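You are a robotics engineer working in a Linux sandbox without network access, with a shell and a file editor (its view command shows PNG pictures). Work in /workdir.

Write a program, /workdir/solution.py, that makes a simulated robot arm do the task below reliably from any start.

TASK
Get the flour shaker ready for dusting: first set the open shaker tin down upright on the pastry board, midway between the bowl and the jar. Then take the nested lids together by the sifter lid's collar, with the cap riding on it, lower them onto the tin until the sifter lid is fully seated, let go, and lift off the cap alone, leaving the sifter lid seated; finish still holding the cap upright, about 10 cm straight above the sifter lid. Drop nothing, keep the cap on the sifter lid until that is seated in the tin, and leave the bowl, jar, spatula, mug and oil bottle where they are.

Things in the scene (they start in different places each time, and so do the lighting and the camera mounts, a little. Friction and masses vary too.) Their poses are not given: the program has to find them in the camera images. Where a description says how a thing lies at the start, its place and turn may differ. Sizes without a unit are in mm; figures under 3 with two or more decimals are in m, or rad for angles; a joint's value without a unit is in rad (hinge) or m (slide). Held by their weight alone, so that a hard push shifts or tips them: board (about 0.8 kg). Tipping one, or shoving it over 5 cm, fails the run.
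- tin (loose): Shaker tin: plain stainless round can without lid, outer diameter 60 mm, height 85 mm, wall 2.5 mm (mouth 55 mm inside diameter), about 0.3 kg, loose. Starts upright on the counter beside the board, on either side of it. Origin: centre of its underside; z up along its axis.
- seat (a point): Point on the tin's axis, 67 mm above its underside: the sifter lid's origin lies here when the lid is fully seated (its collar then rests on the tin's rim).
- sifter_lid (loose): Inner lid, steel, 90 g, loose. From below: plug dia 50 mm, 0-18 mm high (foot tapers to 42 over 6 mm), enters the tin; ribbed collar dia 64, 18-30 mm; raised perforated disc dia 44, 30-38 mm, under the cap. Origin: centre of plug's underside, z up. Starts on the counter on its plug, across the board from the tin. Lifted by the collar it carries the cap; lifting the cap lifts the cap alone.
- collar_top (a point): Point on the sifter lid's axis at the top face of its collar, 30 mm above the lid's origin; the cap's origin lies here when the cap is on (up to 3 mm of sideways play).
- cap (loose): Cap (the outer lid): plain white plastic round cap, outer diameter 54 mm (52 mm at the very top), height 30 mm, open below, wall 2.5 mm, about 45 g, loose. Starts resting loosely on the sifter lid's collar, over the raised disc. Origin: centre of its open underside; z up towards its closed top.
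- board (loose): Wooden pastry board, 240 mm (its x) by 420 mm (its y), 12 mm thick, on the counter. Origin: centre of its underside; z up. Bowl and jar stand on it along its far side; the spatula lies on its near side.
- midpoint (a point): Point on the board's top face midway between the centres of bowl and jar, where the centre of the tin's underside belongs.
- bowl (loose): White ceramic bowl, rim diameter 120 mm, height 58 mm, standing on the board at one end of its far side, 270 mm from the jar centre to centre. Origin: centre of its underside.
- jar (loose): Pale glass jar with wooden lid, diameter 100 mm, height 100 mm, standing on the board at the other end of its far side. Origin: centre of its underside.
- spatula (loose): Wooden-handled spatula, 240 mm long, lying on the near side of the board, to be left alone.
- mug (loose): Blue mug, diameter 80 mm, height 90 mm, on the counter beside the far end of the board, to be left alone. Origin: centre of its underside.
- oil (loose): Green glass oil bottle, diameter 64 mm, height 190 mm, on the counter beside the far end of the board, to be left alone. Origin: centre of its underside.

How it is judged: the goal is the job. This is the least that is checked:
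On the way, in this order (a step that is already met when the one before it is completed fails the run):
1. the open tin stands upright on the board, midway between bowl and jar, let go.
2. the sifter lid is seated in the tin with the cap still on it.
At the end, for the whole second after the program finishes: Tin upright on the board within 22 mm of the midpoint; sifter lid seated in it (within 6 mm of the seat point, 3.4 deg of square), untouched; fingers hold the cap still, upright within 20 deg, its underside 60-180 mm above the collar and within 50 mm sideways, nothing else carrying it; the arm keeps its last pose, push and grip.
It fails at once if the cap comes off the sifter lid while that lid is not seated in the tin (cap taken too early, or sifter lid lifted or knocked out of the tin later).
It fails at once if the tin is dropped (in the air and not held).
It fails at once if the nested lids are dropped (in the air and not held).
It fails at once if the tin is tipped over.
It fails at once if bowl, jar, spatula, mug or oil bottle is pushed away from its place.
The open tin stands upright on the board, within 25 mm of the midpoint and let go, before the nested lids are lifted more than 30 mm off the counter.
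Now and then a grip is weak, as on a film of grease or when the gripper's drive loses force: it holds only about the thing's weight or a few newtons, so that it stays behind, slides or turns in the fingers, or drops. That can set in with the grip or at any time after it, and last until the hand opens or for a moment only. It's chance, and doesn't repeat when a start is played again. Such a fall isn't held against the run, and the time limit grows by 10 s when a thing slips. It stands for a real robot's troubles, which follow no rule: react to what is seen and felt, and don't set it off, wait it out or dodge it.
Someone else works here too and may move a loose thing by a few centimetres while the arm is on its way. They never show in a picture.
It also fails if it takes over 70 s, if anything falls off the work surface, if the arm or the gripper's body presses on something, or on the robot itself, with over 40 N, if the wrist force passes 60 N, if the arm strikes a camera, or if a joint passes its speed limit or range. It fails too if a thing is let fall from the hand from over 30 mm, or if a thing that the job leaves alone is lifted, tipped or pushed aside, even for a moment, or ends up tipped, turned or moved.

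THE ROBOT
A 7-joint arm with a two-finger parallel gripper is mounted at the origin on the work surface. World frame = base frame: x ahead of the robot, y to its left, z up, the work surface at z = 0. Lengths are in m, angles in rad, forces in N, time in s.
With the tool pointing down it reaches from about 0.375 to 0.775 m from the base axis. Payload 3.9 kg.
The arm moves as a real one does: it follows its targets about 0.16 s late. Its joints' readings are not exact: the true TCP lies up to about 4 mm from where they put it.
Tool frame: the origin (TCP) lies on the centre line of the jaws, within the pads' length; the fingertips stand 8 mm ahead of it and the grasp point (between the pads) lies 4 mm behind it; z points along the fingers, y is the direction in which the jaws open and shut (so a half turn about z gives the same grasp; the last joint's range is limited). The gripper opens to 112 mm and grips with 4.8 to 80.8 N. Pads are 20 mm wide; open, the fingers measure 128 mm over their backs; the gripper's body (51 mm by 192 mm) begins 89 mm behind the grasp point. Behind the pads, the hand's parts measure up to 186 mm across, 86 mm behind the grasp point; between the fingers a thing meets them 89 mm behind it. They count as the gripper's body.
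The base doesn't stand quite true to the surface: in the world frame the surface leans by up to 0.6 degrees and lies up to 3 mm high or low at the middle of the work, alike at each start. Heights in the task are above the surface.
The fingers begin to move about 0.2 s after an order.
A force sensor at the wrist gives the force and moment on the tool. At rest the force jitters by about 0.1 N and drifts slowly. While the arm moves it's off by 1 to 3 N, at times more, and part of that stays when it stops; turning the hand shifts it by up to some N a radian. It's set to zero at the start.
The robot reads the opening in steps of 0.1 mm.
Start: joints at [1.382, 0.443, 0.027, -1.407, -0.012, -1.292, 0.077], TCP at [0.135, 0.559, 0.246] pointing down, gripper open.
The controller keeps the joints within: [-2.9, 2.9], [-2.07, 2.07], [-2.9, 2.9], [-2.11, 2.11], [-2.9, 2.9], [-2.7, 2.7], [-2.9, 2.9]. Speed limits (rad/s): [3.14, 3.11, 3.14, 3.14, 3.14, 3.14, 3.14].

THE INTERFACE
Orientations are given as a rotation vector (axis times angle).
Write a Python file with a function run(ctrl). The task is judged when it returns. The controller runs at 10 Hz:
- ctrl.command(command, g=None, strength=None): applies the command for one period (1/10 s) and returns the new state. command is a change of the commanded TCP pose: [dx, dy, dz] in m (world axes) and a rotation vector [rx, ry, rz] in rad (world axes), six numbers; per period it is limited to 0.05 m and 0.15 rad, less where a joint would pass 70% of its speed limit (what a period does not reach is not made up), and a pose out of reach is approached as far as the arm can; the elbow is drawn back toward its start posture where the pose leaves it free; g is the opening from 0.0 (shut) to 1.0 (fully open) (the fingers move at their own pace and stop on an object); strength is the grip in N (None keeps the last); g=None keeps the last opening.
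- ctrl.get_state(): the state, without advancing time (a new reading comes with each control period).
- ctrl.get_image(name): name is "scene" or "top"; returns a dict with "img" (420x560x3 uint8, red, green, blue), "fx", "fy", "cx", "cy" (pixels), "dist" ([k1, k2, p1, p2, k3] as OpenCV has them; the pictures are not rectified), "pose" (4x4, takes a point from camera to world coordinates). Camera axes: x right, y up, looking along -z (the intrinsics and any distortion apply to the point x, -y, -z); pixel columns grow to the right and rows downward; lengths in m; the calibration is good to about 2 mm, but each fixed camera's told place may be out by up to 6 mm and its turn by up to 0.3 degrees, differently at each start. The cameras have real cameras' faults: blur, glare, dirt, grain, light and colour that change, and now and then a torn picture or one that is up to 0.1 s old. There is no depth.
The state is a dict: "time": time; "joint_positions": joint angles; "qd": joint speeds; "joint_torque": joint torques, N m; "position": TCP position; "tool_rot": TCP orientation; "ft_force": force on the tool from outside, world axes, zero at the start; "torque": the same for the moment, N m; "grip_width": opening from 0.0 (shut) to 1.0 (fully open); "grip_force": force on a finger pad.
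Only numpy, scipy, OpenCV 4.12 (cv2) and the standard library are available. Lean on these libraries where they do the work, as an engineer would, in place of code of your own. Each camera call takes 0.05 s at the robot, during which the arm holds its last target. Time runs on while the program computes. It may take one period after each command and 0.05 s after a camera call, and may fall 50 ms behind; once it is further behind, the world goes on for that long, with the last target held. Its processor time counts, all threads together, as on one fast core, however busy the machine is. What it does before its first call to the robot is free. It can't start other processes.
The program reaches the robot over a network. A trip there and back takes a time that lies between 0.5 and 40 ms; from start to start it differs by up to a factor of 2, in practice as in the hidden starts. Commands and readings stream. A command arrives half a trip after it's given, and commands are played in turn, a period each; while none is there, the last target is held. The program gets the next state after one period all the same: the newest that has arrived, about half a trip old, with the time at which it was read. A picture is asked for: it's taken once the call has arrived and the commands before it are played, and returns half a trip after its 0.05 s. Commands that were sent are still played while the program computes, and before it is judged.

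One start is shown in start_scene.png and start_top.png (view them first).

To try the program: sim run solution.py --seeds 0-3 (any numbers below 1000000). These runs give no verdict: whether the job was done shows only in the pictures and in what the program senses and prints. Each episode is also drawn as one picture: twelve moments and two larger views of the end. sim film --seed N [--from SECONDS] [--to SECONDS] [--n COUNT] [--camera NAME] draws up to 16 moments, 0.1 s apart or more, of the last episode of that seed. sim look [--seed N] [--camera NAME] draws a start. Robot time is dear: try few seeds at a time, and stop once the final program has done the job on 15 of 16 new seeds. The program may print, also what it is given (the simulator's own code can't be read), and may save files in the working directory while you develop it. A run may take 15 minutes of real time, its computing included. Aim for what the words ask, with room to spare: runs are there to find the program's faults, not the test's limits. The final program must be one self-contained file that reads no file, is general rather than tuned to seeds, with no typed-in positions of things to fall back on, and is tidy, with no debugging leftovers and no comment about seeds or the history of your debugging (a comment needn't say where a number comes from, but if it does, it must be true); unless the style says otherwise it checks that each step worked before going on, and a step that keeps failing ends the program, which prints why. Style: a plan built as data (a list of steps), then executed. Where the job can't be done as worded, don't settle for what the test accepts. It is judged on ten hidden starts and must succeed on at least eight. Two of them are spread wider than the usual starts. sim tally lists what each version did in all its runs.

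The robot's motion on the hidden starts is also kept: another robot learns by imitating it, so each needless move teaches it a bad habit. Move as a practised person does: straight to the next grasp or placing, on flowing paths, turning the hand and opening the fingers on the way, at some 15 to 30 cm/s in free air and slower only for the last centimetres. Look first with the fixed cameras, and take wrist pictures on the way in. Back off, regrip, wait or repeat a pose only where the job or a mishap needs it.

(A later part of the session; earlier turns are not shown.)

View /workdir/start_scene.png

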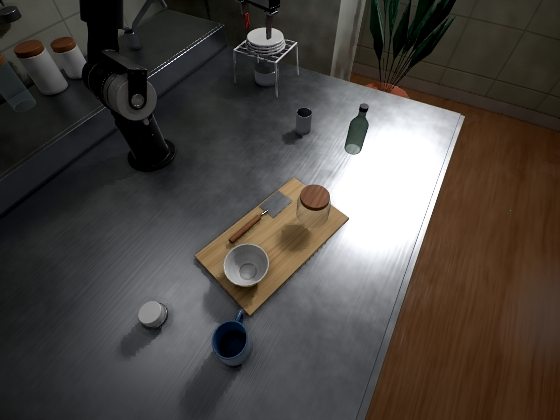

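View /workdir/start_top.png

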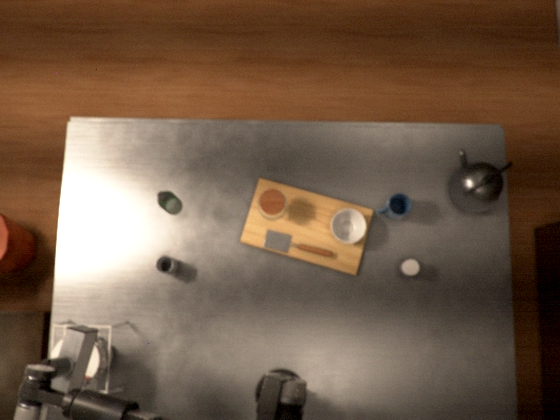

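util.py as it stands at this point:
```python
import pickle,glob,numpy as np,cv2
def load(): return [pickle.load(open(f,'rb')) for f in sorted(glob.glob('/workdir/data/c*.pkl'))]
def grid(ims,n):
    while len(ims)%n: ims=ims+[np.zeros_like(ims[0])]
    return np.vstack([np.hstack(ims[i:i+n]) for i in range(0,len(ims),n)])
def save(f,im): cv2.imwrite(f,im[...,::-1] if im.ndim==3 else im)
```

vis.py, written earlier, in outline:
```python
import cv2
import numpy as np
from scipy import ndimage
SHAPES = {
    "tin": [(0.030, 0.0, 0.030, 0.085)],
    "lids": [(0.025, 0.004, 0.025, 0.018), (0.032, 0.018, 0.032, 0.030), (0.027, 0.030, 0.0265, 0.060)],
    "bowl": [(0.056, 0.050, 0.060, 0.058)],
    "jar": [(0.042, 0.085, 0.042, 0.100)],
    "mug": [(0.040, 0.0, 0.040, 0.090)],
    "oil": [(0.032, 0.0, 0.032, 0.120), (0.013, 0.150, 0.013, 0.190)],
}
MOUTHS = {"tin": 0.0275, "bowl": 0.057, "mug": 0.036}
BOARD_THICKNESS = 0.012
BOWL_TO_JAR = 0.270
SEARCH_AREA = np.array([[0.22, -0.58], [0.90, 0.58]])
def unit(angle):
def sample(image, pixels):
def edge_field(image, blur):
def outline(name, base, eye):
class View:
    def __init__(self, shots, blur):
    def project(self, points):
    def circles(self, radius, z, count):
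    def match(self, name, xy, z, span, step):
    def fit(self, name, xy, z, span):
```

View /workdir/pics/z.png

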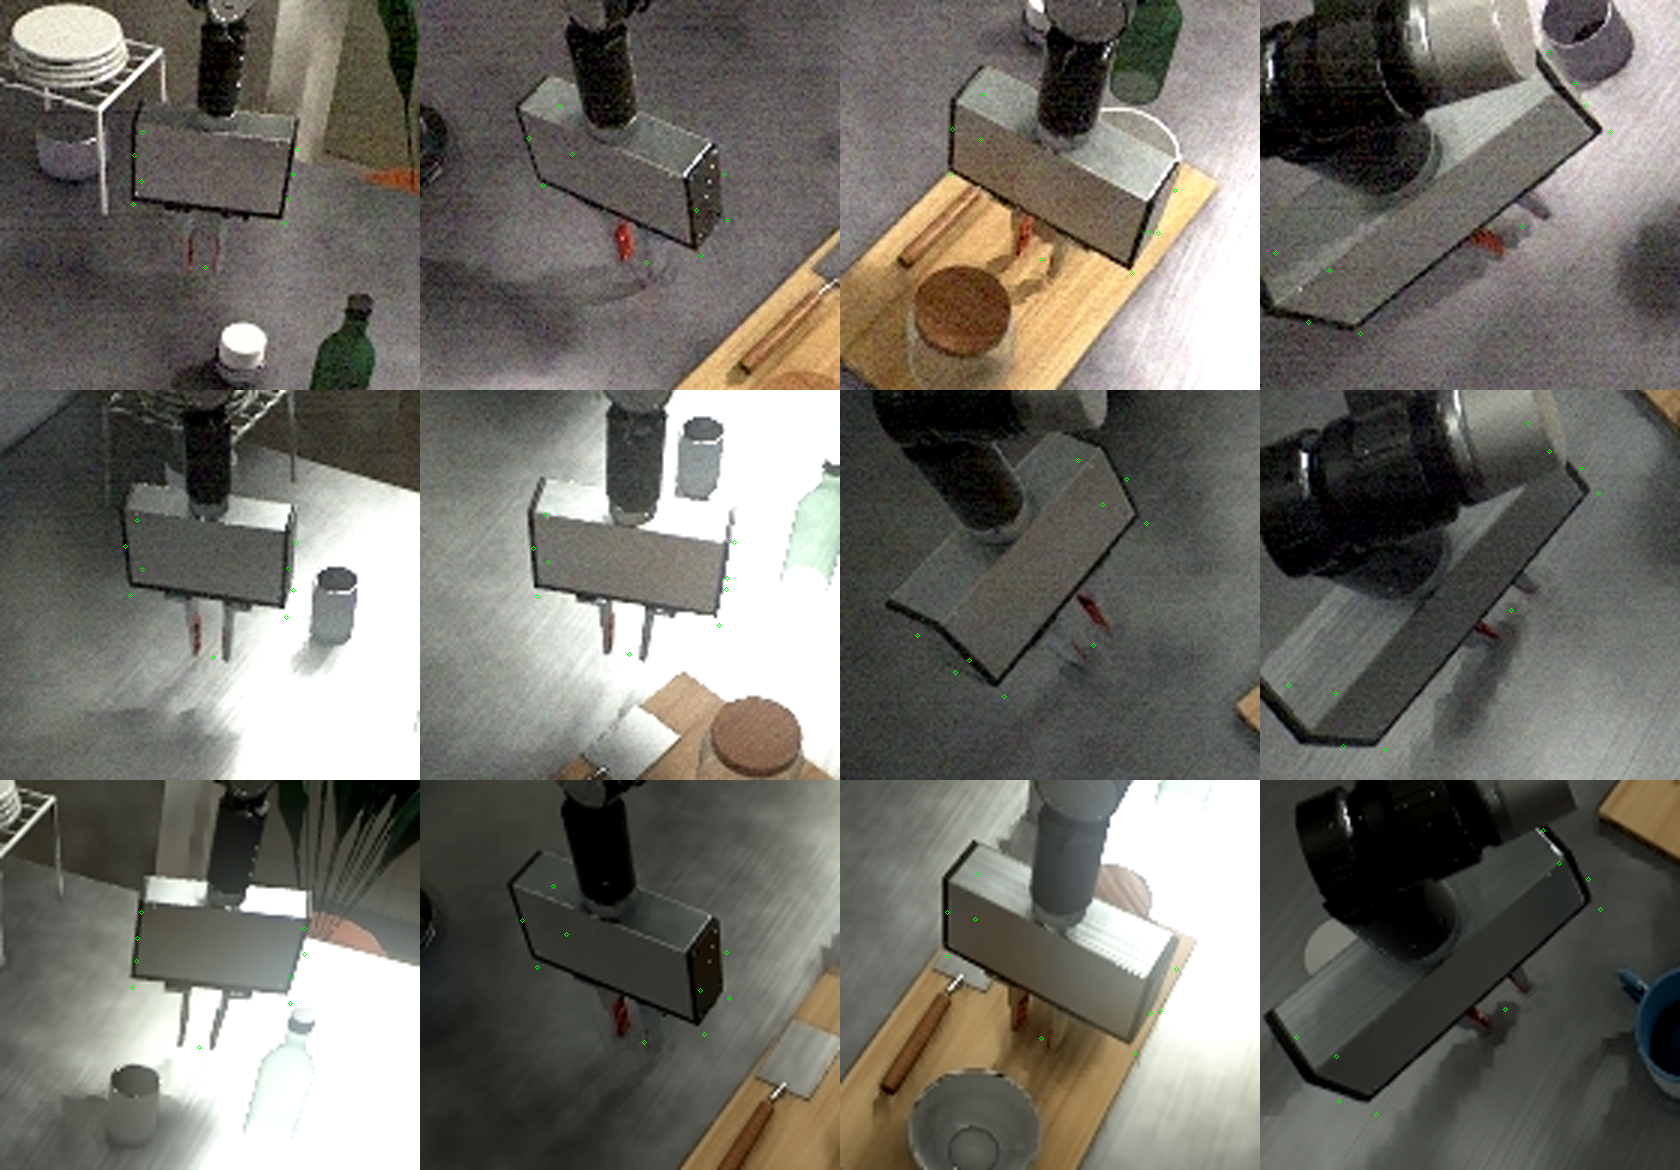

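```bash
cd /workdir; cat > t6.py <<'E'
from util import *; from vis import *
from scipy.spatial.transform import Rotation as R
from scipy.optimize import minimize
H=sum([pickle.load(open(f,'rb')) for f in sorted(glob.glob('data/h*.pkl'))],[])
VS=[(View([sh],.6),s) for sh,s in H]
def model(p,s,eye):
    w,L,t,z0,z1,st=p
    M=R.from_rotvec(s['tool_rot']).as_matrix(); n=np.sign((eye-s['position'])@M[:,0])*w
    seg=[((n,-L,-z0),(n,L,-z0),24),((n,-L,-z0-st),(n,L,-z0-st),12),((n,-L,-z1),(n,L,-z1),20)]
    for e in(-1,1):
        seg+=[((-n,e*.04,-z1),(-n,e*L,-z1),6)]
        for y in(L,L-t): seg+=[((n,e*y,-z0),(n,e*y,-z1),10),((n,e*y,-z1),(-n,e*y,-z1),5)]
    P=[];T=[]
    for a,b,k in seg:
        a,b=np.array(a),np.array(b); P.append(a+(b-a)*((np.arange(k)+.5)/k)[:,None]); T.append(np.tile((b-a)/np.linalg.norm(b-a),(k,1)))
    return np.vstack(P)@M.T+s['position'],np.vstack(T)@M.T
import vis
def fit(p,V,s,c=np.zeros(2),span=.02):
    P=model(p,s,V.eye); vis.outline=lambda n,b,e:(P[0]+b,P[1])
    return V.fit('h',c,0,span)
p=np.array([.0255,.096,.005,.100,.195,.005])
for z1 in(.18,.185,.19,.195,.2,.205):
    p[4]=z1; print(z1,np.mean([fit(p,V,s)[1] for V,s in VS]))
p[4]=.19
for it in range(3):
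  for k in(4,0,1,2,5):
    C=[fit(p,V,s)[0] for V,s in VS]; best=[]
    for dv in np.arange(-3,3.1,1)*1e-3/(1+it):
        q=p.copy();q[k]+=dv; best.append((np.mean([fit(q,V,s,c,.002)[1] for (V,s),c in zip(VS,C)]),q[k]))
    p[k]=max(best)[1]
  print(p,max(best))
ims=[]
for V,s in VS:
    c,sc=fit(p,V,s); print(s['position'].round(2),(c*1e3).round(1),round(sc,2))
    U=V.project(model(p,s,V.eye)[0]+np.r_[c,0]); x,y=U.mean(0).astype(int)-[70,55]; y=max(y,0)
    im=cv2.resize(V.image[y:y+110,x:x+140].astype(np.uint8),None,fx=3,fy=3,interpolation=2)
    for u in U: cv2.circle(im,tuple(np.round((u-[x,y]+.5)*3-.5).astype(int)),0,(0,255,0))
    ims.append(im)
save('pics/z.png',grid(ims,4))
E
OMP_NUM_THREADS=1 python3 t6.py
```

View /workdir/pics/z.png

```text
0.18 0.6819317787885666
0.185 0.6982599645853043
0.19 0.7714797059694926
0.195 0.8619188865025839
0.2 0.9157435496648153
0.205 0.9123170922199885
[0.0265 0.097  0.002  0.1    0.193  0.002 ] (np.float64(0.9421255439519882), np.float64(0.002))
[0.0265 0.096  0.0005 0.1    0.1945 0.0005] (np.float64(0.9975684334834417), np.float64(0.0005))
[2.65000000e-02 9.53333333e-02 1.66666667e-04 1.00000000e-01
 1.93500000e-01 1.66666667e-04] (np.float64(1.0178733517726262), np.float64(0.0001666666666666667))
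[0.42 0.47 0.02] [-3.2  8.4] 1.13
[0.39 0.   0.02] [-11.2   4. ] 0.94
[0.68 0.   0.03] [-0.4  4. ] 0.97
[ 0.48 -0.48  0.02] [-6.8  1.2] 0.95
[0.33 0.3  0.02] [-7.6 17.6] 1.0
[0.51 0.1  0.03] [-4.4  3.6] 0.96
[ 0.3  -0.3   0.02] [-13.6   0. ] 1.13
[ 0.55 -0.5   0.02] [-4.4 -1.6] 0.89
[0.55 0.48 0.02] [-9.2 16.8] 0.92
[0.39 0.   0.02] [-16.4   9.6] 1.21
[ 0.66 -0.02  0.03] [-11.2   8.4] 1.1
[ 0.52 -0.4   0.02] [-7.6  2.4] 1.03
```

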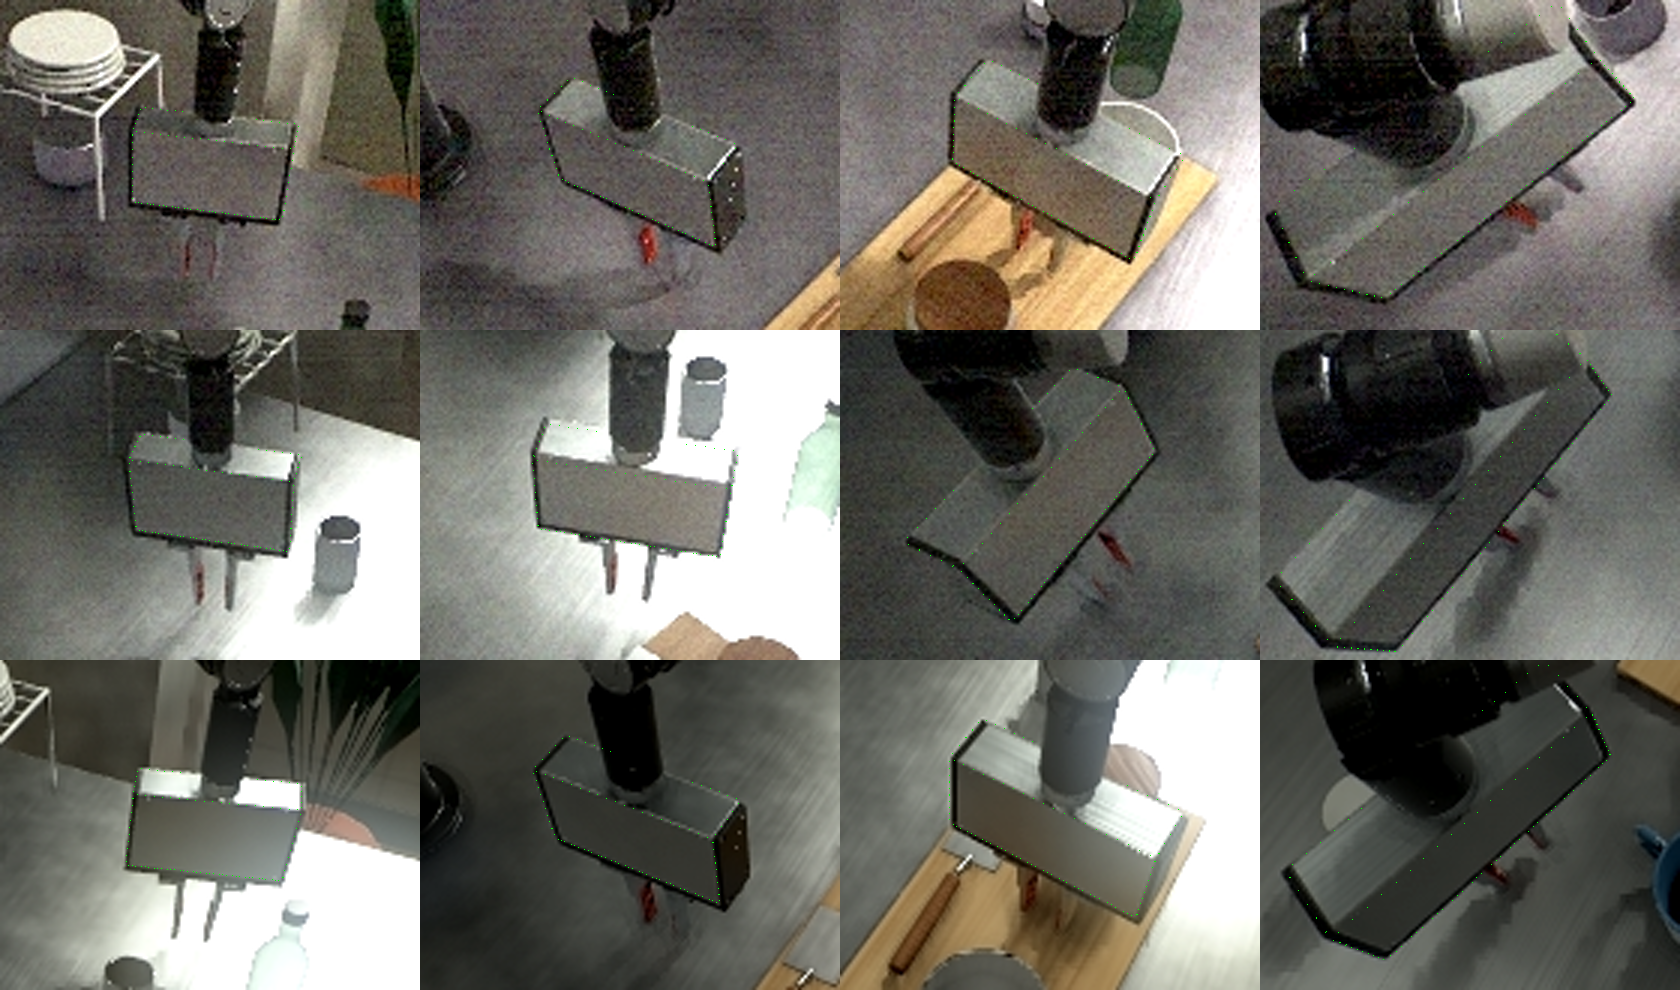

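```bash
cd /workdir; cat > t7.py <<'E'
from util import *; from vis import *
D=load(); acc=[]
for d in D:
    T=View(d['top'][:3],1.0)
    p=max((T.fit('bowl',c,.012,.01) for c in T.circles(.06,.07,5)),key=lambda r:r[1])[0]
    q=max((T.fit('jar',c,.012,.01) for c in T.circles(.042,.112,15) if abs(np.linalg.norm(c-p)-.27)<.02),key=lambda r:r[1])[0]
    m=(p+q)/2; ey=(p-q)/np.linalg.norm(p-q); ey*=np.sign(ey[1]); ex=np.array([ey[1],-ey[0]])
    a,b=np.mgrid[-250:151:2,-300:301:2]*1e-3
    P=m+a[...,None]*ex+b[...,None]*ey
    im=sample(T.image,T.project(np.dstack([P,np.full(a.shape,.012)]))); acc.append(im/im.mean()*110)
im=cv2.resize(np.mean(acc,0).clip(0,255).astype(np.uint8),None,fx=2,fy=2)
save('pics/z.png',im)
E
python3 t7.py
```

View /workdir/pics/z.png

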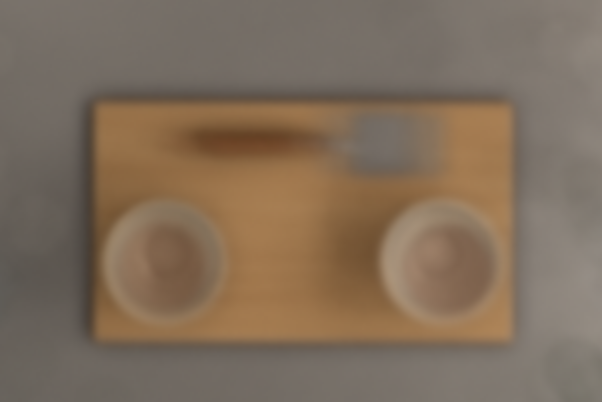

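```bash
cd /workdir; cat > solution.py <<'E'
"""Ready the flour shaker: tin onto the board, nested lids into the tin, cap lifted off.

Things are found by matching their known outlines to the edges in the camera pictures.
The gripper's body is matched in the same way, which ties the scene camera to the arm.
PLAN, at the end of the file, lists the steps; each checks its own result.
"""
from collections import Counter, namedtuple
from itertools import product

import cv2
import numpy as np
from scipy.interpolate import BPoly
from scipy.spatial.transform import Rotation

cv2.setNumThreads(1)

# ---------------------------------------------------------------- the things (m)

# Visible shapes as stacks of cone sections: (bottom radius, bottom z, top radius, top z).
SHAPES = {
    "tin": [(0.030, 0.0, 0.030, 0.085)],
    "lids": [(0.032, 0.018, 0.032, 0.030), (0.027, 0.030, 0.0265, 0.060)],
    "cap": [(0.027, 0.0, 0.0265, 0.030)],
    "bowl": [(0.056, 0.050, 0.060, 0.058)],
    "jar": [(0.042, 0.085, 0.042, 0.100)],
    "mug": [(0.040, 0.0, 0.040, 0.090)],
    "oil": [(0.032, 0.0, 0.032, 0.120), (0.013, 0.150, 0.013, 0.190)],
}
MOUTH_RADIUS = {"tin": 0.0275, "bowl": 0.057, "mug": 0.036}
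WHITE_TOPPED = ("lids", "cap")
RADIUS = {"tin": 0.030, "lids": 0.032, "cap": 0.027, "bowl": 0.060, "jar": 0.050, "mug": 0.040, "oil": 0.032}
HEIGHT = {name: sections[-1][3] for name, sections in SHAPES.items()}
MUG_HANDLE = 0.030
SEAT_HEIGHT = 0.067
COLLAR_TOP = 0.030
BOWL_TO_JAR = 0.270
BOARD_THICKNESS = 0.012
# Board and spatula: (distance from the midpoint toward the near side, half sizes, top).
BOARD = (0.030, (0.120, 0.210), BOARD_THICKNESS)
SPATULA = (0.110, (0.035, 0.150), 0.035)
SEARCH_AREA = np.array([[0.20, -0.60], [0.92, 0.60]])
SURFACE_PLANE = np.array([0.0088, -0.0022, -0.0058])  # z = a x + b y + c, measured by touch

# ---------------------------------------------------------------- the robot (m, rad, s, N)

PERIOD = 0.1
FULL_OPENING = 0.112
FINGERTIP = 0.008
BODY_ABOVE_TCP = 0.088
# The grey part of the gripper's body inside its black trim: half sizes, heights above the TCP.
BODY_HALF_WIDTH, BODY_HALF_LENGTH, BODY_BOTTOM, BODY_TOP = 0.0255, 0.0935, 0.110, 0.202
INNER_REACH = 0.385
WRIST_RANGE = 2.45
CRUISE_SPEED, APPROACH_SPEED, TOUCH_SPEED = 0.28, 0.10, 0.015
ACCELERATION = 0.7
TURN_RATE = 1.2
CLEARANCE = 0.025
HOVER = 0.025
TOUCH_FORCE, BUMP_FORCE = 3.0, 8.0

# height: of the TCP above the thing's origin. The fingers are told to shut only to `shut`,
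# so that they cannot catch the cap if the collar slips out of them.
Grip = namedtuple("Grip", "height opening shut strength")
GRIPS = {
    "tin": Grip(0.062, 0.096, 0.040, 30.0),
    "lids": Grip(0.023, 0.096, 0.057, 25.0),
    "cap": Grip(0.013, 0.080, 0.040, 15.0),
}

CAP_LIFT = 0.100
PLACE_TOLERANCE = 0.016
MAX_TRIES = 4

UP = np.array([0.0, 0.0, 1.0])


class Mishap(Exception):
    """A step went wrong; `resume` names the step to go on from, if not the usual one."""

    def __init__(self, why, resume=None):
        super().__init__(why)
        self.resume = resume


def unit(angle):
    return np.stack([np.cos(angle), np.sin(angle)], -1)


def bearing(vector):
    return np.arctan2(vector[..., 1], vector[..., 0])


def distance(a, b):
    return np.linalg.norm(np.subtract(a, b), axis=-1)


def surface(xy):
    return SURFACE_PLANE @ np.r_[xy, 1.0]


# ---------------------------------------------------------------- outlines and pictures

# Edge points about an origin, their directions, and 1 where the left side is known to be brighter.
Outline = namedtuple("Outline", "points tangents bright")


def thing_outline(name, sight):
    """The edges a round thing shows to a camera that lies at `sight` from its origin."""
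    around = bearing(sight) + np.linspace(0, 2 * np.pi, 40, endpoint=False)
    radial = np.c_[unit(around), np.zeros(40)]
    tangent = np.cross(UP, radial)
    reach = np.hypot(*sight[:2])
    edges = []
    for r0, z0, r1, z1 in SHAPES[name]:
        white = name in WHITE_TOPPED and z1 == HEIGHT[name]
        edges += [(r0 * radial + z0 * UP, tangent, 0), (r1 * radial + z1 * UP, tangent, white)]
        count = int((z1 - z0) * reach / np.linalg.norm(sight) / 0.004) + 1
        share = (np.arange(count)[:, None] + 0.5) / count
        for side in (-1, 1):
            out = np.r_[unit(bearing(sight) + side * np.arccos(min(1.0, r1 / reach))), 0.0]
            slant = (r1 - r0) * out + (z1 - z0) * UP
            edges.append((r0 * out + z0 * UP + share * slant, np.tile(UP, (count, 1)), 0))
    if name in MOUTH_RADIUS:
        edges.append((MOUTH_RADIUS[name] * radial + HEIGHT[name] * UP, tangent, 0))
    points, tangents, bright = join_edges(edges)
    rays = (sight - points) / (sight - points)[:, 2:]
    shown = np.ones(len(points), bool)
    for r0, z0, r1, z1 in SHAPES[name]:
        rise = np.linspace(z0 + 0.002, z1, 12)[:, None] - points[:, 2]
        spread = np.linalg.norm(points[:, :2] + rise[..., None] * rays[:, :2], axis=-1)
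        shown &= ~((rise > 1e-4) & (spread < np.linspace(r0, r1, 12)[:, None] - 2e-4)).any(0)
    return Outline(points[shown], tangents[shown], bright[shown])


def hand_outline(yaw, sight):
    """The edges the gripper's body shows to a camera that lies at `sight` from the TCP."""
    front = np.r_[unit(yaw + np.pi / 2), 0.0]
    front *= np.sign(front @ sight)
    axes = np.array([BODY_HALF_WIDTH * front, BODY_HALF_LENGTH * np.cross(UP, front), UP])
    low, high = BODY_BOTTOM, BODY_TOP
    lines = [  # from, to, samples, bright on the left
        ((-1, -1, high), (1, -1, high), 7, 1), ((1, -1, high), (1, -1, low), 12, 1),
        ((1, -1, low), (1, 1, low), 28, 1),
        ((1, 1, low), (1, 1, high), 12, 1), ((1, 1, high), (-1, 1, high), 7, 1),
        ((1, 1, high), (1, -1, high), 20, 0),
        ((-1, 1, high), (-1, 0.4, high), 6, 0), ((-1, -1, high), (-1, -0.4, high), 6, 0),
    ]
    edges = []
    for start, end, count, bright in lines:
        start, end = start @ axes, end @ axes
        points = np.linspace(start, end, count + 2)[1:-1]
        edges.append((points, np.tile((end - start) / distance(end, start), (count, 1)), bright))
    return join_edges(edges)


def join_edges(edges):
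    return Outline(np.vstack([e[0] for e in edges]), np.vstack([e[1] for e in edges]),
                   np.concatenate([np.full(len(e[0]), float(e[2])) for e in edges]))


def edge_field(image, blur):
    """Contrast-normalised edges: direction as a doubled angle, then the brightness gradient."""
    smooth = cv2.GaussianBlur(image, (0, 0), blur)
    gx, gy = cv2.Scharr(smooth, -1, 1, 0), cv2.Scharr(smooth, -1, 0, 1)
    add = np.ones((1, 3), np.float32)
    xx, yy, xy, sx, sy = (cv2.transform(p, add) for p in (gx * gx, gy * gy, gx * gy, gx, gy))
    energy = xx + yy
    floor = 4.0 * float(np.median(energy[::4, ::4])) + 1000.0
    local = cv2.GaussianBlur(energy, (0, 0), 2.5) + floor
    scale, signed_scale = cv2.sqrt((energy + floor) * local), cv2.sqrt(3 * local)
    return cv2.merge([(xx - yy) / scale, 2 * xy / scale, sx / signed_scale, sy / signed_scale])


def sample(image, pixels):
    return cv2.remap(image, pixels.astype(np.float32), None, cv2.INTER_LINEAR)


class View:
    """A camera's picture, or the median of several, with its calibration."""

    def __init__(self, shots, blur):
        shot = shots[0]
        self.image = np.sort([s["img"] for s in shots], 0)[len(shots) // 2].astype(np.float32)
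        self.blur = blur
        self.edges = edge_field(self.image, blur)
        self.K = np.array([[shot["fx"], 0, shot["cx"]], [0, shot["fy"], shot["cy"]], [0, 0, 1.0]])
        self.dist = np.asarray(shot["dist"], float)
        pose = np.asarray(shot["pose"], float)
        self.eye = pose[:3, 3]
        self.R = np.diag([1.0, -1.0, -1.0]) @ pose[:3, :3].T

    def project(self, points):
        local = (points.reshape(-1, 3) - self.eye) @ self.R.T
        pixels = cv2.projectPoints(local, np.zeros(3), np.zeros(3), self.K, self.dist)[0]
        return pixels.reshape(points.shape[:-1] + (2,))

    def circles(self, radius, z):
        """Centres of circle-like places of this radius in the plane at height z, best first."""
        cell = 0.003
        low, high = SEARCH_AREA
        to_camera = self.R @ np.c_[[cell, 0, 0], [0, cell, 0], np.r_[low, z] - self.eye]
        size = tuple(int(n) for n in (high - low) / cell)
        maps = cv2.initUndistortRectifyMap(self.K, self.dist, np.linalg.inv(to_camera), np.eye(3), size, cv2.CV_32FC1)
        plan_view = cv2.remap(self.image, *maps, cv2.INTER_LINEAR, borderMode=cv2.BORDER_REPLICATE)
        field = cv2.split(edge_field(plan_view, self.blur))
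        half = int(radius / cell) + 3
        y, x = np.mgrid[-half:half + 1, -half:half + 1]
        ring = np.exp(-0.5 * (np.hypot(x, y) - radius / cell) ** 2)
        kernels = np.moveaxis(unit(2 * np.arctan2(y, x)), -1, 0) * ring
        score = sum(cv2.filter2D(channel, -1, kernel) for channel, kernel in zip(field, kernels))
        rows, cols = np.nonzero(score == cv2.dilate(score, np.ones((7, 7))))
        best = np.argsort(-score[rows, cols])[:80]
        return low + cell * np.c_[cols[best], rows[best]]

    def match(self, outline, origin, span, step):
        """The xy within `span` of the origin at which the outline fits best, and its score."""
        points, nudge = origin + outline.points, 1e-3
        pixels, *nudged = self.project(np.stack(
            [points, points + nudge * outline.tangents, points + [nudge, 0, 0], points + [0, nudge, 0]]))
        along, by_x, by_y = (np.array(nudged) - pixels) / nudge
        left = bearing(along) - np.pi / 2
        wanted = np.c_[unit(2 * left), unit(left) * outline.bright[:, None]].astype(np.float32)
        ticks = np.arange(-round(span / step), round(span / step) + 1) * step
        shifts = np.stack(np.meshgrid(ticks, ticks), -1).reshape(-1, 2)
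        moved = pixels + (shifts @ np.stack([by_x.ravel(), by_y.ravel()])).reshape(len(shifts), -1, 2)
        score = sample(self.edges, moved).reshape(len(shifts), -1) @ wanted.ravel() / len(points)
        best = np.argmax(score)
        return origin[:2] + shifts[best], float(score[best])

    def find(self, name, xy, level, span, fine=True):
        """Look within `span` of xy for a thing whose origin is `level` above the surface."""
        stages = [(span, 0.003)] * (span > 0.02) + [(min(span, 0.012), 0.002)] + [(0.002, 0.0004)] * fine
        for reach, step in stages:
            origin = np.r_[xy, surface(xy) + level]
            xy, score = self.match(thing_outline(name, self.eye - origin), origin, reach, step)
        return xy, score

    def find_hand(self, tcp, yaw, offset):
        """How far the hand appears to be from where the arm puts it, and the score."""
        outline = hand_outline(yaw, self.eye - tcp)
        xy, _ = self.match(outline, tcp + np.r_[offset, 0], 0.018, 0.0015)
        xy, score = self.match(outline, np.r_[xy, tcp[2]], 0.002, 0.0004)
        return xy - tcp[:2], score

    def brightness(self, xy, z, radii):
        """Median brightness over level rings about xy."""
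        rings = xy + np.array(radii)[:, None, None] * unit(np.linspace(0, 2 * np.pi, 16, endpoint=False))
        pixels = self.project(np.dstack([rings, np.full(rings.shape[:2], z)]))
        return np.median(sample(self.image, pixels).sum(-1)) + 6.0


def top_shading(top, name, xy):
    """Evidence from above: the tin is dark inside, the cap lighter than the counter."""
    if name not in ("tin", "lids"):
        return 0.0
    sign, z = (-1, HEIGHT[name] / 2) if name == "tin" else (1, HEIGHT[name])
    ratio = top.brightness(xy, z, [0.004, 0.010]) / top.brightness(xy, 0.03, [0.04, 0.05])
    return np.clip(sign * np.log(ratio), -0.4, 0.4)


# ---------------------------------------------------------------- where things are

Sighting = namedtuple("Sighting", "xy level score")  # xy as the scene camera sees it
Obstacle = namedtuple("Obstacle", "centre angle half radius top")  # an upright rounded box


class World:
    """What the cameras have shown, and the scene camera's offset from the arm."""

    def __init__(self, ctrl):
        self.ctrl = ctrl
        self.seen = {}
        self.offsets = []  # (xy, offset, weight)
        self.eye = None

    def look(self):
        return View([self.ctrl.get_image("scene")], 0.6)

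    def survey(self):
        """Find every thing in both cameras, the plainest first."""
        shots = [[self.ctrl.get_image(camera) for camera in ("scene", "top")] for _ in range(3)]
        scene, top = View([s[0] for s in shots], 0.6), View([s[1] for s in shots], 1.0)
        self.eye, self.seen = scene.eye, {}
        gaps = []  # between the top camera's and the scene camera's positions
        for name in ("bowl", "jar", "mug", "oil", "tin", "lids"):
            gap = np.median(gaps, 0) if gaps else np.zeros(2)
            level = BOARD_THICKNESS if name in ("bowl", "jar") else 0.0
            radius, z = SHAPES[name][0][:2] if name == "oil" else SHAPES[name][-1][2:]
            found = []
            for circles in (scene.circles(radius, level + z), top.circles(radius, level + z) - gap):
                for xy in [c for c in circles if self.plausible(name, c)][:10]:
                    xy, score = scene.find(name, xy, level, 0.012, fine=False)
                    top_xy, top_score = top.find(name, xy + gap, level, 0.008 if gaps else 0.024, fine=False)
                    found.append((score + top_score + top_shading(top, name, xy + gap), xy, top_xy))
            score, xy, top_xy = max(found, key=lambda f: f[0], default=(0.0, None, None))
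            if score < 1.1:
                raise Mishap(f"the {name} is not to be seen")
            xy, score = scene.find(name, xy, level, 0.002)
            self.seen[name] = Sighting(xy, level, score)
            if name not in ("tin", "lids"):
                gaps.append(top.find(name, top_xy, level, 0.002)[0] - xy)
        # Until the hand has been sighted, the truth is taken to lie between the two cameras.
        self.offsets.append((self.seen["bowl"].xy, -0.4 * np.median(gaps, 0), 1e-3))

    def plausible(self, name, xy):
        if any(distance(xy, s.xy) < RADIUS[name] + RADIUS[other] - 0.005 for other, s in self.seen.items()):
            return False
        if name == "jar":
            return abs(distance(xy, self.seen["bowl"].xy) - BOWL_TO_JAR) < 0.05
        return True

    def offset(self, xy):
        weights = [weight / (distance(xy, at) ** 2 + 0.05 ** 2) for at, _, weight in self.offsets]
        return np.average([offset for _, offset, _ in self.offsets], 0, weights)

    def sight_hand(self, view, tcp, yaw):
        """Learn the camera's offset here from a picture of the hand at rest."""
        offset, score = view.find_hand(tcp, yaw, self.offset(tcp[:2]))
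        if score > 0.9:
            self.offsets.append((tcp[:2], offset, 1.0))

    def xy(self, name):
        return self.seen[name].xy - self.offset(self.seen[name].xy)

    def base(self, name):
        """A thing's origin, in the arm's coordinates."""
        xy = self.xy(name)
        return np.r_[xy, surface(xy) + self.seen[name].level]

    def expect(self, name, xy, level, score=0.8):
        self.seen[name] = Sighting(xy + self.offset(xy), level, score)

    def follow(self, name, view):
        """Take up a thing's new place if two pictures agree that it has been moved."""
        xy, level, usual = self.seen[name]
        _, here = view.find(name, xy, level, 0.002)
        new, score = view.find(name, xy, level, 0.06)
        if distance(new, xy) < 0.004 or score < max(here + 0.15, 0.7 * usual):
            return False
        again, score = self.look().find(name, new, level, 0.008)
        if distance(again, new) > 0.003 or score < 0.7 * usual:
            return False
        self.seen[name] = Sighting((new + again) / 2, level, usual)
        return True

    def recover(self, name, near):
        """Find a thing that was lost near a place, standing on the counter or on the board."""
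        view = self.look()
        self.seen.pop(name, None)
        found = []
        for level in (0.0, BOARD_THICKNESS):
            xy, score = view.find(name, near + self.offset(near), level, 0.08)
            if self.level_at(xy - self.offset(xy)) == level and self.plausible(name, xy):
                found.append(Sighting(xy, level, score))
        best = max(found, key=lambda s: s.score, default=None)
        if best is None or best.score < 0.55:
            raise Mishap(f"the {name} is not to be seen upright")
        self.seen[name] = best

    def midpoint(self):
        return (self.xy("bowl") + self.xy("jar")) / 2

    def board_part(self, part):
        inset, half, top = part
        along = self.xy("bowl") - self.xy("jar")
        angle = bearing(along * np.sign(along[1])) - np.pi / 2
        centre = self.midpoint() - inset * unit(angle)
        return Obstacle(centre, angle, np.array(half), 0.0, surface(centre) + top)

    def level_at(self, xy):
        return BOARD_THICKNESS if gap_to(self.board_part(BOARD), xy) <= 0 else 0.0

    def obstacles(self, skip=()):
        found = [self.board_part(BOARD), self.board_part(SPATULA)]
        for name in self.seen.keys() - set(skip):
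            base = self.base(name)
            radius = RADIUS[name] + MUG_HANDLE * (name == "mug")
            found.append(Obstacle(base[:2], 0.0, np.zeros(2), radius, base[2] + HEIGHT[name]))
        return found


# ---------------------------------------------------------------- paths

def gap_to(obstacle, xy):
    """Level distance from points to an obstacle's side; negative inside it."""
    axes = unit(obstacle.angle + np.array([0, np.pi / 2]))
    beyond = np.abs((xy - obstacle.centre) @ axes.T) - obstacle.half
    return np.linalg.norm(np.maximum(beyond, 0), axis=-1) + np.minimum(beyond.max(-1), 0) - obstacle.radius


def hand_discs(opening, held=None):
    """The hand and its load as upright discs: (place along the jaws, radius, underside above the TCP)."""
    discs = [(along, 0.030, BODY_ABOVE_TCP) for along in np.linspace(-0.08, 0.08, 7)]
    discs += [(side * (opening / 2 + 0.004), 0.012, -FINGERTIP) for side in (-1, 1)]
    if held:
        discs.append((0.0, RADIUS[held], -GRIPS[held].height))
    return np.array(discs)


def crowding(poses, discs, obstacles):
    """For poses (..., n, [x y z yaw]), the worst shortfall of clearance, summed over the obstacles."""
    along, radius, underside = discs.T
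    centres = poses[..., None, :2] + along[:, None] * unit(poses[..., 3])[..., None, :]
    heights = poses[..., 2:3] + underside
    total = 0.0
    for obstacle in obstacles:
        clear = np.maximum(gap_to(obstacle, centres) - radius, heights - obstacle.top)
        total = total + np.maximum(CLEARANCE - clear, 0).max((-1, -2))
    return total


def best_arc(start, end, discs, obstacles):
    """The shortest clear arc between two poses that leaves and arrives upright."""
    chord = end[:2] - start[:2]
    sideways = np.r_[-chord[1], chord[0], 0, 0]
    lowest = min(start[2], end[2])
    controls = []
    for rise, bow in product((0.03, 0.06, 0.09, 0.12, 0.16, 0.20, 0.25), (0, -0.15, 0.15, -0.3, 0.3)):
        leave, arrive = start.copy(), end.copy()
        leave[2], arrive[2] = max(lowest + rise, start[2]), max(lowest + rise, end[2] + 0.03)
        third = np.r_[chord, 0, 0] / 8
        controls.append([start, leave, leave + third + bow * sideways, arrive - third + bow * sideways, arrive, end])
    controls = np.array(controls)
    arcs = BPoly(controls.swapaxes(0, 1)[:, None], [0, 1])(np.linspace(0, 1, 28)).swapaxes(0, 1)
    reach = np.linalg.norm(arcs[..., :2], axis=-1)
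    too_near = np.maximum(min(INNER_REACH, *reach[0, [0, -1]]) - reach.min(1), 0)
    length = distance(arcs[:, 1:, :3], arcs[:, :-1, :3]).sum(1)
    best = np.argmin(length + 30 * (crowding(arcs, discs, obstacles) + too_near))
    return BPoly(controls[best][:, None], [0, 1])(np.linspace(0, 1, 150))


def pace(path, top_speed, start_speed, end_speed):
    """Poses one period apart along a path, within the limits on speed, acceleration and turning."""
    steps = np.diff(path, axis=0)
    lengths = np.linalg.norm(steps[:, :3], axis=1) + 1e-9
    run = np.r_[0, np.cumsum(lengths)]
    bend = np.linalg.norm(np.diff(steps[:, :3] / lengths[:, None], axis=0), axis=1) / lengths[1:]
    twist = np.abs(steps[1:, 3]) / lengths[1:]
    limit = np.minimum(np.sqrt(1.5 * ACCELERATION / (bend + 1e-9)), TURN_RATE / (twist + 1e-9))
    limit = np.r_[start_speed, np.minimum(limit, top_speed), end_speed]
    speed = np.sqrt(limit ** 2 + 2 * ACCELERATION * np.abs(run[:, None] - run)).min(1)
    times = np.r_[0, np.cumsum(2 * lengths / (speed[1:] + speed[:-1]))]
    ticks = np.linspace(0, times[-1], int(np.ceil(times[-1] / PERIOD)) + 1)[1:]
    return np.column_stack([np.interp(ticks, times, column) for column in path.T])


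# ---------------------------------------------------------------- the arm

class Arm:
    """The arm with its tool pointing down. A pose is [x, y, z, bearing of the jaws' axis]."""

    def __init__(self, ctrl):
        self.ctrl = ctrl
        self.state = ctrl.get_state()
        jaws = Rotation.from_rotvec(self.state["tool_rot"]).apply([0, 1, 0])
        self.target = np.r_[self.tcp, bearing(jaws)]
        self.home = self.target.copy()
        self.speed = 0.0
        self.opening, self.strength = FULL_OPENING, None
        self.held = None
        self.empty_periods = 0

    @property
    def tcp(self):
        return np.array(self.state["position"])

    @property
    def width(self):
        return self.state["grip_width"] * FULL_OPENING

    @property
    def push(self):
        return self.state["ft_force"][2]

    def wrist_turn(self, xy, yaw):
        """About how far the last joint is from its start, which is near the middle of its range."""
        return (yaw - bearing(xy)) - (self.home[3] - bearing(self.home))

    def step(self, pose):
        change = pose - self.target
        self.state = self.ctrl.command(np.r_[change[:3], 0, 0, change[3]], self.opening / FULL_OPENING, self.strength)
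        self.target, self.speed = pose.copy(), np.linalg.norm(change[:3]) / PERIOD
        if self.held:
            self.empty_periods = 0 if self.holds(self.held) else self.empty_periods + 1
            if self.empty_periods >= 2:
                lost, self.held = self.held, None
                raise Mishap(f"the {lost} slipped out of the fingers")

    def holds(self, name):
        return abs(self.width - 2 * RADIUS[name] + 0.001) < 0.0045

    def wait(self, periods):
        for _ in range(periods):
            self.step(self.target)

    def settle(self):
        for _ in range(5):
            self.wait(1)
            if distance(self.tcp, self.target[:3]) < 0.002:
                break

    def follow(self, path, top_speed, end_speed=0.0, guarded=False):
        """Run along a path. If guarded, stop and return False on meeting something from above."""
        free = self.push
        for pose in pace(path, top_speed, self.speed, end_speed):
            self.step(pose)
            if guarded and self.push - free > BUMP_FORCE:
                self.ease_off()
                return False
        return True

    def line(self, position, top_speed, end_speed=0.0, guarded=False):
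        """Go straight up or down, taking up any sideways correction in the first part of the way."""
        share = np.linspace(0, 1, 40)
        early = 1 - (1 - share) ** 3
        change = np.r_[position, self.target[3]] - self.target
        return self.follow(self.target + np.c_[early, early, share, share] * change, top_speed, end_speed, guarded)

    def ease_off(self):
        self.step(np.r_[self.target[:2], self.tcp[2], self.target[3]])

    def lower_to_touch(self, lowest):
        """Go down slowly until the load is borne from below. False if it is not by `lowest`."""
        recent = [self.push]
        while self.tcp[2] > lowest:
            self.step(self.target - np.r_[0, 0, TOUCH_SPEED * PERIOD, 0])
            if self.push - np.median(recent) > TOUCH_FORCE:
                self.ease_off()
                return True
            recent.append(self.push)
        return False

    def close_on(self, name):
        grip = GRIPS[name]
        self.opening, self.strength = grip.shut, grip.strength

    def await_grip(self, name):
        for count in range(12):
            before = self.width
            self.wait(1)
            if count >= 2 and abs(self.width - before) < 0.001 and self.width < GRIPS[name].opening - 0.005:
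                break
        if not self.holds(name):
            raise Mishap(f"the fingers shut to {self.width * 1000:.0f} mm, not on the {name}")
        self.held, self.empty_periods = name, 0

    def release(self, opening):
        self.held, self.opening = None, opening
        enough = min(opening - 0.002, self.width + 0.012)
        for _ in range(8):
            self.wait(1)
            if self.width > enough:
                return
        raise Mishap("the fingers did not open")


# ---------------------------------------------------------------- the job

class Job:
    """The steps of the plan, and the moves they share."""

    def __init__(self, ctrl):
        self.arm, self.world = Arm(ctrl), World(ctrl)
        self.lost = {}  # name: where it was last known to be
        self.taken_from = None

    def obstacles(self, skip=()):
        home = self.arm.home  # nothing is known of what stands under the hand at the start
        return self.world.obstacles(skip) + [Obstacle(home[:2], 0.0, np.zeros(2), 0.125, home[2] - 0.06)]

    def choose_yaw(self, tcp, opening, skip):
        """A turn of the hand that is clear of neighbours and leaves the camera a view between the fingers."""
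        arm = self.arm
        yaws = arm.target[3] + np.radians(np.arange(-200, 201, 5))
        yaws = yaws[np.abs(arm.wrist_turn(tcp, yaws)) < WRIST_RANGE]
        poses = np.c_[np.tile(tcp, (len(yaws), 1)), yaws][:, None]
        hiding = np.maximum(np.abs(np.cos(yaws - bearing(self.world.eye - tcp))) - 0.35, 0)
        cost = (100 * crowding(poses, hand_discs(opening), self.obstacles(skip))
                + 1.5 * hiding ** 2 + 0.12 * np.abs(yaws - arm.target[3]))
        return yaws[np.argmin(cost)]

    def travel(self, position, yaw, end_speed=APPROACH_SPEED):
        arm = self.arm
        discs = hand_discs(max(arm.opening, arm.width), arm.held)
        path = best_arc(arm.target, np.r_[position, yaw], discs, self.obstacles())
        arm.follow(path, CRUISE_SPEED, end_speed)

    def grasp_point(self, name):
        return self.world.base(name) + GRIPS[name].height * UP

    def above(self, name):
        return self.world.base(name) + (HEIGHT[name] + FINGERTIP + HOVER) * UP

    def survey(self):
        self.world.survey()

    def pick(self, name):
        arm, world, grip = self.arm, self.world, GRIPS[name]
        if name in self.lost:
            self.find_again(name)
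        arm.opening = grip.opening
        for _ in range(MAX_TRIES):
            self.travel(self.above(name), self.choose_yaw(self.grasp_point(name), grip.opening, [name]))
            if not world.follow(name, world.look()):
                break
        self.lost[name] = world.xy(name)
        if not arm.line(self.grasp_point(name), APPROACH_SPEED, guarded=True):
            raise Mishap(f"the fingers met something on the way down to the {name}")
        arm.settle()
        view = world.look()
        world.sight_hand(view, arm.tcp, arm.target[3])
        world.follow(name, view)
        shift = np.r_[world.xy(name) - arm.tcp[:2], 0.0]
        if np.linalg.norm(shift) > 0.02:
            raise Mishap(f"the {name} is no longer between the fingers")
        arm.close_on(name)
        arm.line(arm.target[:3] + shift, APPROACH_SPEED)
        arm.await_grip(name)
        self.taken_from = world.base(name)
        del world.seen[name], self.lost[name]

    def find_again(self, name):
        """Open and raise the hand, and look for a thing that was missed or lost."""
        arm, near = self.arm, self.lost[name]
        arm.ease_off()
        arm.release(max(arm.opening, GRIPS[name].opening))
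        clear = surface(near) + self.world.level_at(near) + HEIGHT[name] + FINGERTIP + 2 * HOVER
        arm.line(np.r_[arm.target[:2], max(arm.target[2], clear)], CRUISE_SPEED)
        arm.settle()
        self.world.recover(name, near)

    def set_down(self, name, xy):
        """Stand the held thing at xy, on the board or the counter, and let go."""
        arm, world, grip = self.arm, self.world, GRIPS[name]
        level = world.level_at(xy)
        rest = np.r_[xy, surface(xy) + level + grip.height]
        self.travel(rest + HOVER * UP, self.choose_yaw(rest, grip.opening, []))
        if arm.line(rest + 0.003 * UP, APPROACH_SPEED / 2, TOUCH_SPEED, guarded=True):
            if not arm.lower_to_touch(rest[2] - 0.008):
                raise Mishap(f"nothing bore the {name} where it was to stand")
        arm.release(grip.opening)
        world.expect(name, xy, level)

    def place_tin(self):
        arm, world = self.arm, self.world
        self.set_down("tin", world.midpoint())
        view = world.look()
        world.sight_hand(view, arm.tcp, arm.target[3])
        world.expect("tin", arm.tcp[:2], BOARD_THICKNESS)
        xy, score = view.find("tin", world.seen["tin"].xy, BOARD_THICKNESS, 0.010)
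        if score > 0.55:
            world.seen["tin"] = Sighting(xy, BOARD_THICKNESS, score)
        arm.line(self.above("tin") - 0.015 * UP, CRUISE_SPEED, 1.5 * APPROACH_SPEED)

    def tin_in_place(self, view):
        for name in ("bowl", "jar", "tin"):
            self.world.follow(name, view)
        return distance(self.world.xy("tin"), self.world.midpoint()) < PLACE_TOLERANCE

    def seat_lids(self):
        arm, world = self.arm, self.world

        def seated():
            return world.base("tin") + (SEAT_HEIGHT + GRIPS["lids"].height) * UP

        plug = HEIGHT["tin"] - SEAT_HEIGHT
        self.travel(seated() + (plug + 1.5 * HOVER) * UP, self.choose_yaw(seated(), GRIPS["cap"].opening, ["tin"]))
        if not self.tin_in_place(world.look()):
            self.set_down("lids", self.taken_from[:2])
            raise Mishap("the tin is no longer midway between bowl and jar", resume="pick up the tin")
        for _ in range(MAX_TRIES):
            if arm.line(seated() + (plug + 0.002) * UP, APPROACH_SPEED, TOUCH_SPEED, guarded=True):
                arm.lower_to_touch(seated()[2] - 0.006)
            if arm.tcp[2] - seated()[2] < plug / 2:
                break
            self.line_up_lids(seated()[2] + plug + HOVER)
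        else:
            raise Mishap("the plug does not enter the tin", resume="give up")
        arm.release(GRIPS["cap"].opening)
        world.expect("cap", arm.tcp[:2], BOARD_THICKNESS + SEAT_HEIGHT + COLLAR_TOP)

    def line_up_lids(self, z):
        """Lift the plug off the rim and compare lids and tin in one picture."""
        arm, world = self.arm, self.world
        arm.line(np.r_[arm.target[:2], z], APPROACH_SPEED)
        arm.settle()
        view = world.look()
        world.follow("tin", view)
        tcp = arm.tcp
        tin, _ = view.find("tin", world.seen["tin"].xy, BOARD_THICKNESS, 0.006)
        level = tcp[2] - GRIPS["lids"].height - surface(tcp[:2])
        lids, _ = view.find("lids", tcp[:2] + world.offset(tcp[:2]), level, 0.012)
        world.expect("tin", tcp[:2] + tin - lids, BOARD_THICKNESS)

    def take_cap(self):
        arm = self.arm
        arm.line(self.grasp_point("cap"), APPROACH_SPEED)
        arm.close_on("cap")
        arm.await_grip("cap")
        del self.world.seen["cap"]

    def raise_cap(self):
        arm, world = self.arm, self.world
        arm.line(world.base("tin") + (SEAT_HEIGHT + COLLAR_TOP + CAP_LIFT + GRIPS["cap"].height) * UP, 0.18)
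        arm.settle()


Step = namedtuple("Step", "name action arguments on_mishap")
PLAN = [
    Step("find the things", Job.survey, (), "find the things"),
    Step("pick up the tin", Job.pick, ("tin",), "pick up the tin"),
    Step("stand the tin on the board", Job.place_tin, (), "pick up the tin"),
    Step("pick up the lids", Job.pick, ("lids",), "pick up the lids"),
    Step("seat the lids", Job.seat_lids, (), "pick up the lids"),
    Step("grip the cap", Job.take_cap, (), "grip the cap"),
    Step("raise the cap", Job.raise_cap, (), "grip the cap"),
]


def run(ctrl):
    job = Job(ctrl)
    names = [step.name for step in PLAN]
    failures = Counter()
    index = 0
    while index < len(PLAN):
        step = PLAN[index]
        held = job.arm.held
        try:
            step.action(job, *step.arguments)
            index += 1
        except Mishap as mishap:
            failures[step.name] += 1
            print(f"{job.arm.state['time']:.1f} s, {step.name}: {mishap}")
            resume = mishap.resume or step.on_mishap
            if failures[step.name] >= MAX_TRIES or resume not in names:
                print(f"Stopped: could not {step.name}.")
                return
            if held and held not in job.world.seen:
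                job.lost[held] = job.arm.tcp[:2]
            index = names.index(resume)
    print(f"Done at {job.arm.state['time']:.1f} s.")
E
cat > t8.py <<'E'
from util import *; from solution import *; import time,solution
class C:
    def __init__(s,d): s.d=d; s.n={'scene':0,'top':0}
    def get_image(s,c): s.n[c]+=1; return s.d[c][(s.n[c]-1)%len(s.d[c])]
D=load(); ims=[]
import builtins
def mx(*a,**k):
    r=builtins.max(*a,**k)
    if 'default' in k and a[0]: L.append('%.2f|%.2f'%(r[0],builtins.max([f[0] for f in a[0] if distance(f[1],r[1])>.025],default=0)))
    return r
solution.max=mx
for i,d in enumerate(D):
    L=[];t=time.process_time(); w=World(C(d)); w.survey(); t=time.process_time()-t
    print(i,'%.2f'%t,' '.join(L),[(s.xy.round(2).tolist(),round(s.score,2)) for s in list(w.seen.values())[4:]],[w.follow(n,w.look()) for n in('tin','lids','jar','bowl')].count(True))
E
OMP_NUM_THREADS=1 python3 t8.py
```

```text
0 0.51 2.43|1.35 2.45|1.40 1.89|0.96 1.91|0.64 2.06|1.15 3.25|1.09 [([0.44, -0.29], 0.96), ([0.35, 0.42], 1.39)] 0
1 0.45 2.30|1.11 2.57|1.25 1.52|0.92 1.50|0.70 2.55|1.15 3.22|0.87 [([0.44, 0.44], 1.2), ([0.48, -0.4], 1.37)] 0
2 0.44 2.37|1.18 2.56|0.76 1.91|0.99 1.41|0.65 2.33|1.13 3.35|1.42 [([0.52, 0.31], 1.07), ([0.39, -0.42], 1.5)] 0
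3 0.42 2.40|1.19 2.58|1.43 1.95|0.99 1.52|0.71 2.54|1.27 3.55|1.02 [([0.44, 0.45], 1.23), ([0.48, -0.28], 1.53)] 0
4 0.43 2.32|1.37 2.48|1.38 1.81|1.00 1.43|0.59 2.11|1.14 2.24|1.14 [([0.5, -0.3], 0.97), ([0.43, 0.44], 1.17)] 0
5 0.42 2.30|1.41 2.32|0.61 1.81|1.04 1.84|0.65 2.35|1.21 3.26|1.12 [([0.43, -0.33], 1.21), ([0.54, 0.32], 1.45)] 0
6 0.43 1.85|1.15 2.20|1.34 1.91|1.28 1.88|0.42 1.98|0.96 3.18|0.96 [([0.5, 0.46], 1.09), ([0.35, -0.3], 1.47)] 0
7 0.41 2.10|1.37 2.75|0.69 1.94|0.98 1.63|0.67 2.34|1.12 3.20|0.95 [([0.45, 0.34], 1.19), ([0.41, -0.35], 1.43)] 0
8 0.41 2.30|1.08 2.23|1.36 1.92|1.09 1.78|0.59 2.49|1.27 3.50|0.99 [([0.5, 0.39], 1.23), ([0.39, -0.27], 1.51)] 0
9 0.41 2.41|1.57 2.68|0.55 1.89|1.10 2.00|0.75 2.51|1.44 3.34|0.97 [([0.58, 0.41], 1.21), ([0.43, -0.4], 1.44)] 0
10 0.42 2.42|1.26 2.24|1.28 1.75|0.96 1.52|0.72 2.39|1.05 3.48|0.88 [([0.48, 0.32], 1.08), ([0.47, -0.32], 1.49)] 0
11 0.43 2.37|1.08 2.58|1.14 2.28|1.22 1.89|0.67 2.30|1.29 3.27|1.28 [([0.55, 0.4], 1.17), ([0.38, -0.39], 1.4)] 0
12 0.42 2.37|1.25 2.37|1.40 1.90|1.05 1.88|0.53 1.92|1.23 3.36|0.69 [([0.57, 0.34], 0.62), ([0.61, -0.38], 1.45)] 0
13 0.43 2.39|1.14 2.47|1.50 1.84|1.07 1.93|0.62 2.35|1.19 3.40|1.09 [([0.32, 0.38], 1.03), ([0.55, -0.31], 1.5)] 0
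14 0.40 2.40|1.33 2.58|1.17 2.25|1.19 1.59|0.67 1.84|1.39 2.09|1.13 [([0.54, -0.39], 0.78), ([0.52, 0.42], 1.31)] 0
15 0.40 2.34|1.26 2.48|0.77 1.84|1.07 1.91|0.60 2.08|1.25 3.34|1.38 [([0.39, 0.24], 0.81), ([0.6, -0.33], 1.46)] 0
16 0.39 2.40|1.06 2.22|0.92 1.77|1.17 1.81|0.51 2.06|1.07 3.12|1.08 [([0.43, 0.41], 0.82), ([0.48, -0.43], 1.38)] 0
17 0.39 2.11|1.30 2.58|0.65 2.08|1.19 1.82|0.72 2.33|1.29 3.54|1.31 [([0.36, 0.28], 1.25), ([0.51, -0.35], 1.57)] 0
18 0.40 2.46|1.29 1.96|0.65 2.19|1.27 1.91|0.61 2.38|1.10 3.30|0.91 [([0.53, 0.4], 1.05), ([0.41, -0.44], 1.45)] 0
19 0.41 2.27|1.72 2.59|0.56 1.85|1.09 1.76|0.63 2.51|1.16 3.23|1.05 [([0.52, 0.29], 1.21), ([0.43, -0.46], 1.44)] 0
20 0.42 2.44|1.69 1.93|0.59 2.24|1.24 1.85|0.71 2.14|1.38 2.09|0.89 [([0.3, -0.33], 0.84), ([0.34, 0.38], 1.34)] 0
21 0.42 2.24|1.55 1.73|0.65 2.16|1.26 1.75|0.77 2.20|1.74 1.44|0.98 [([0.5, -0.37], 1.03), ([0.45, 0.49], 1.18)] 0
22 0.42 2.06|1.18 2.61|0.70 1.96|1.00 1.96|0.65 2.00|1.03 2.54|1.17 [([0.47, -0.25], 0.89), ([0.41, 0.43], 0.86)] 0
23 0.42 2.38|1.08 2.21|0.73 2.16|1.16 1.77|0.79 2.49|1.59 3.04|0.96 [([0.56, 0.41], 1.23), ([0.44, -0.37], 1.46)] 0
```

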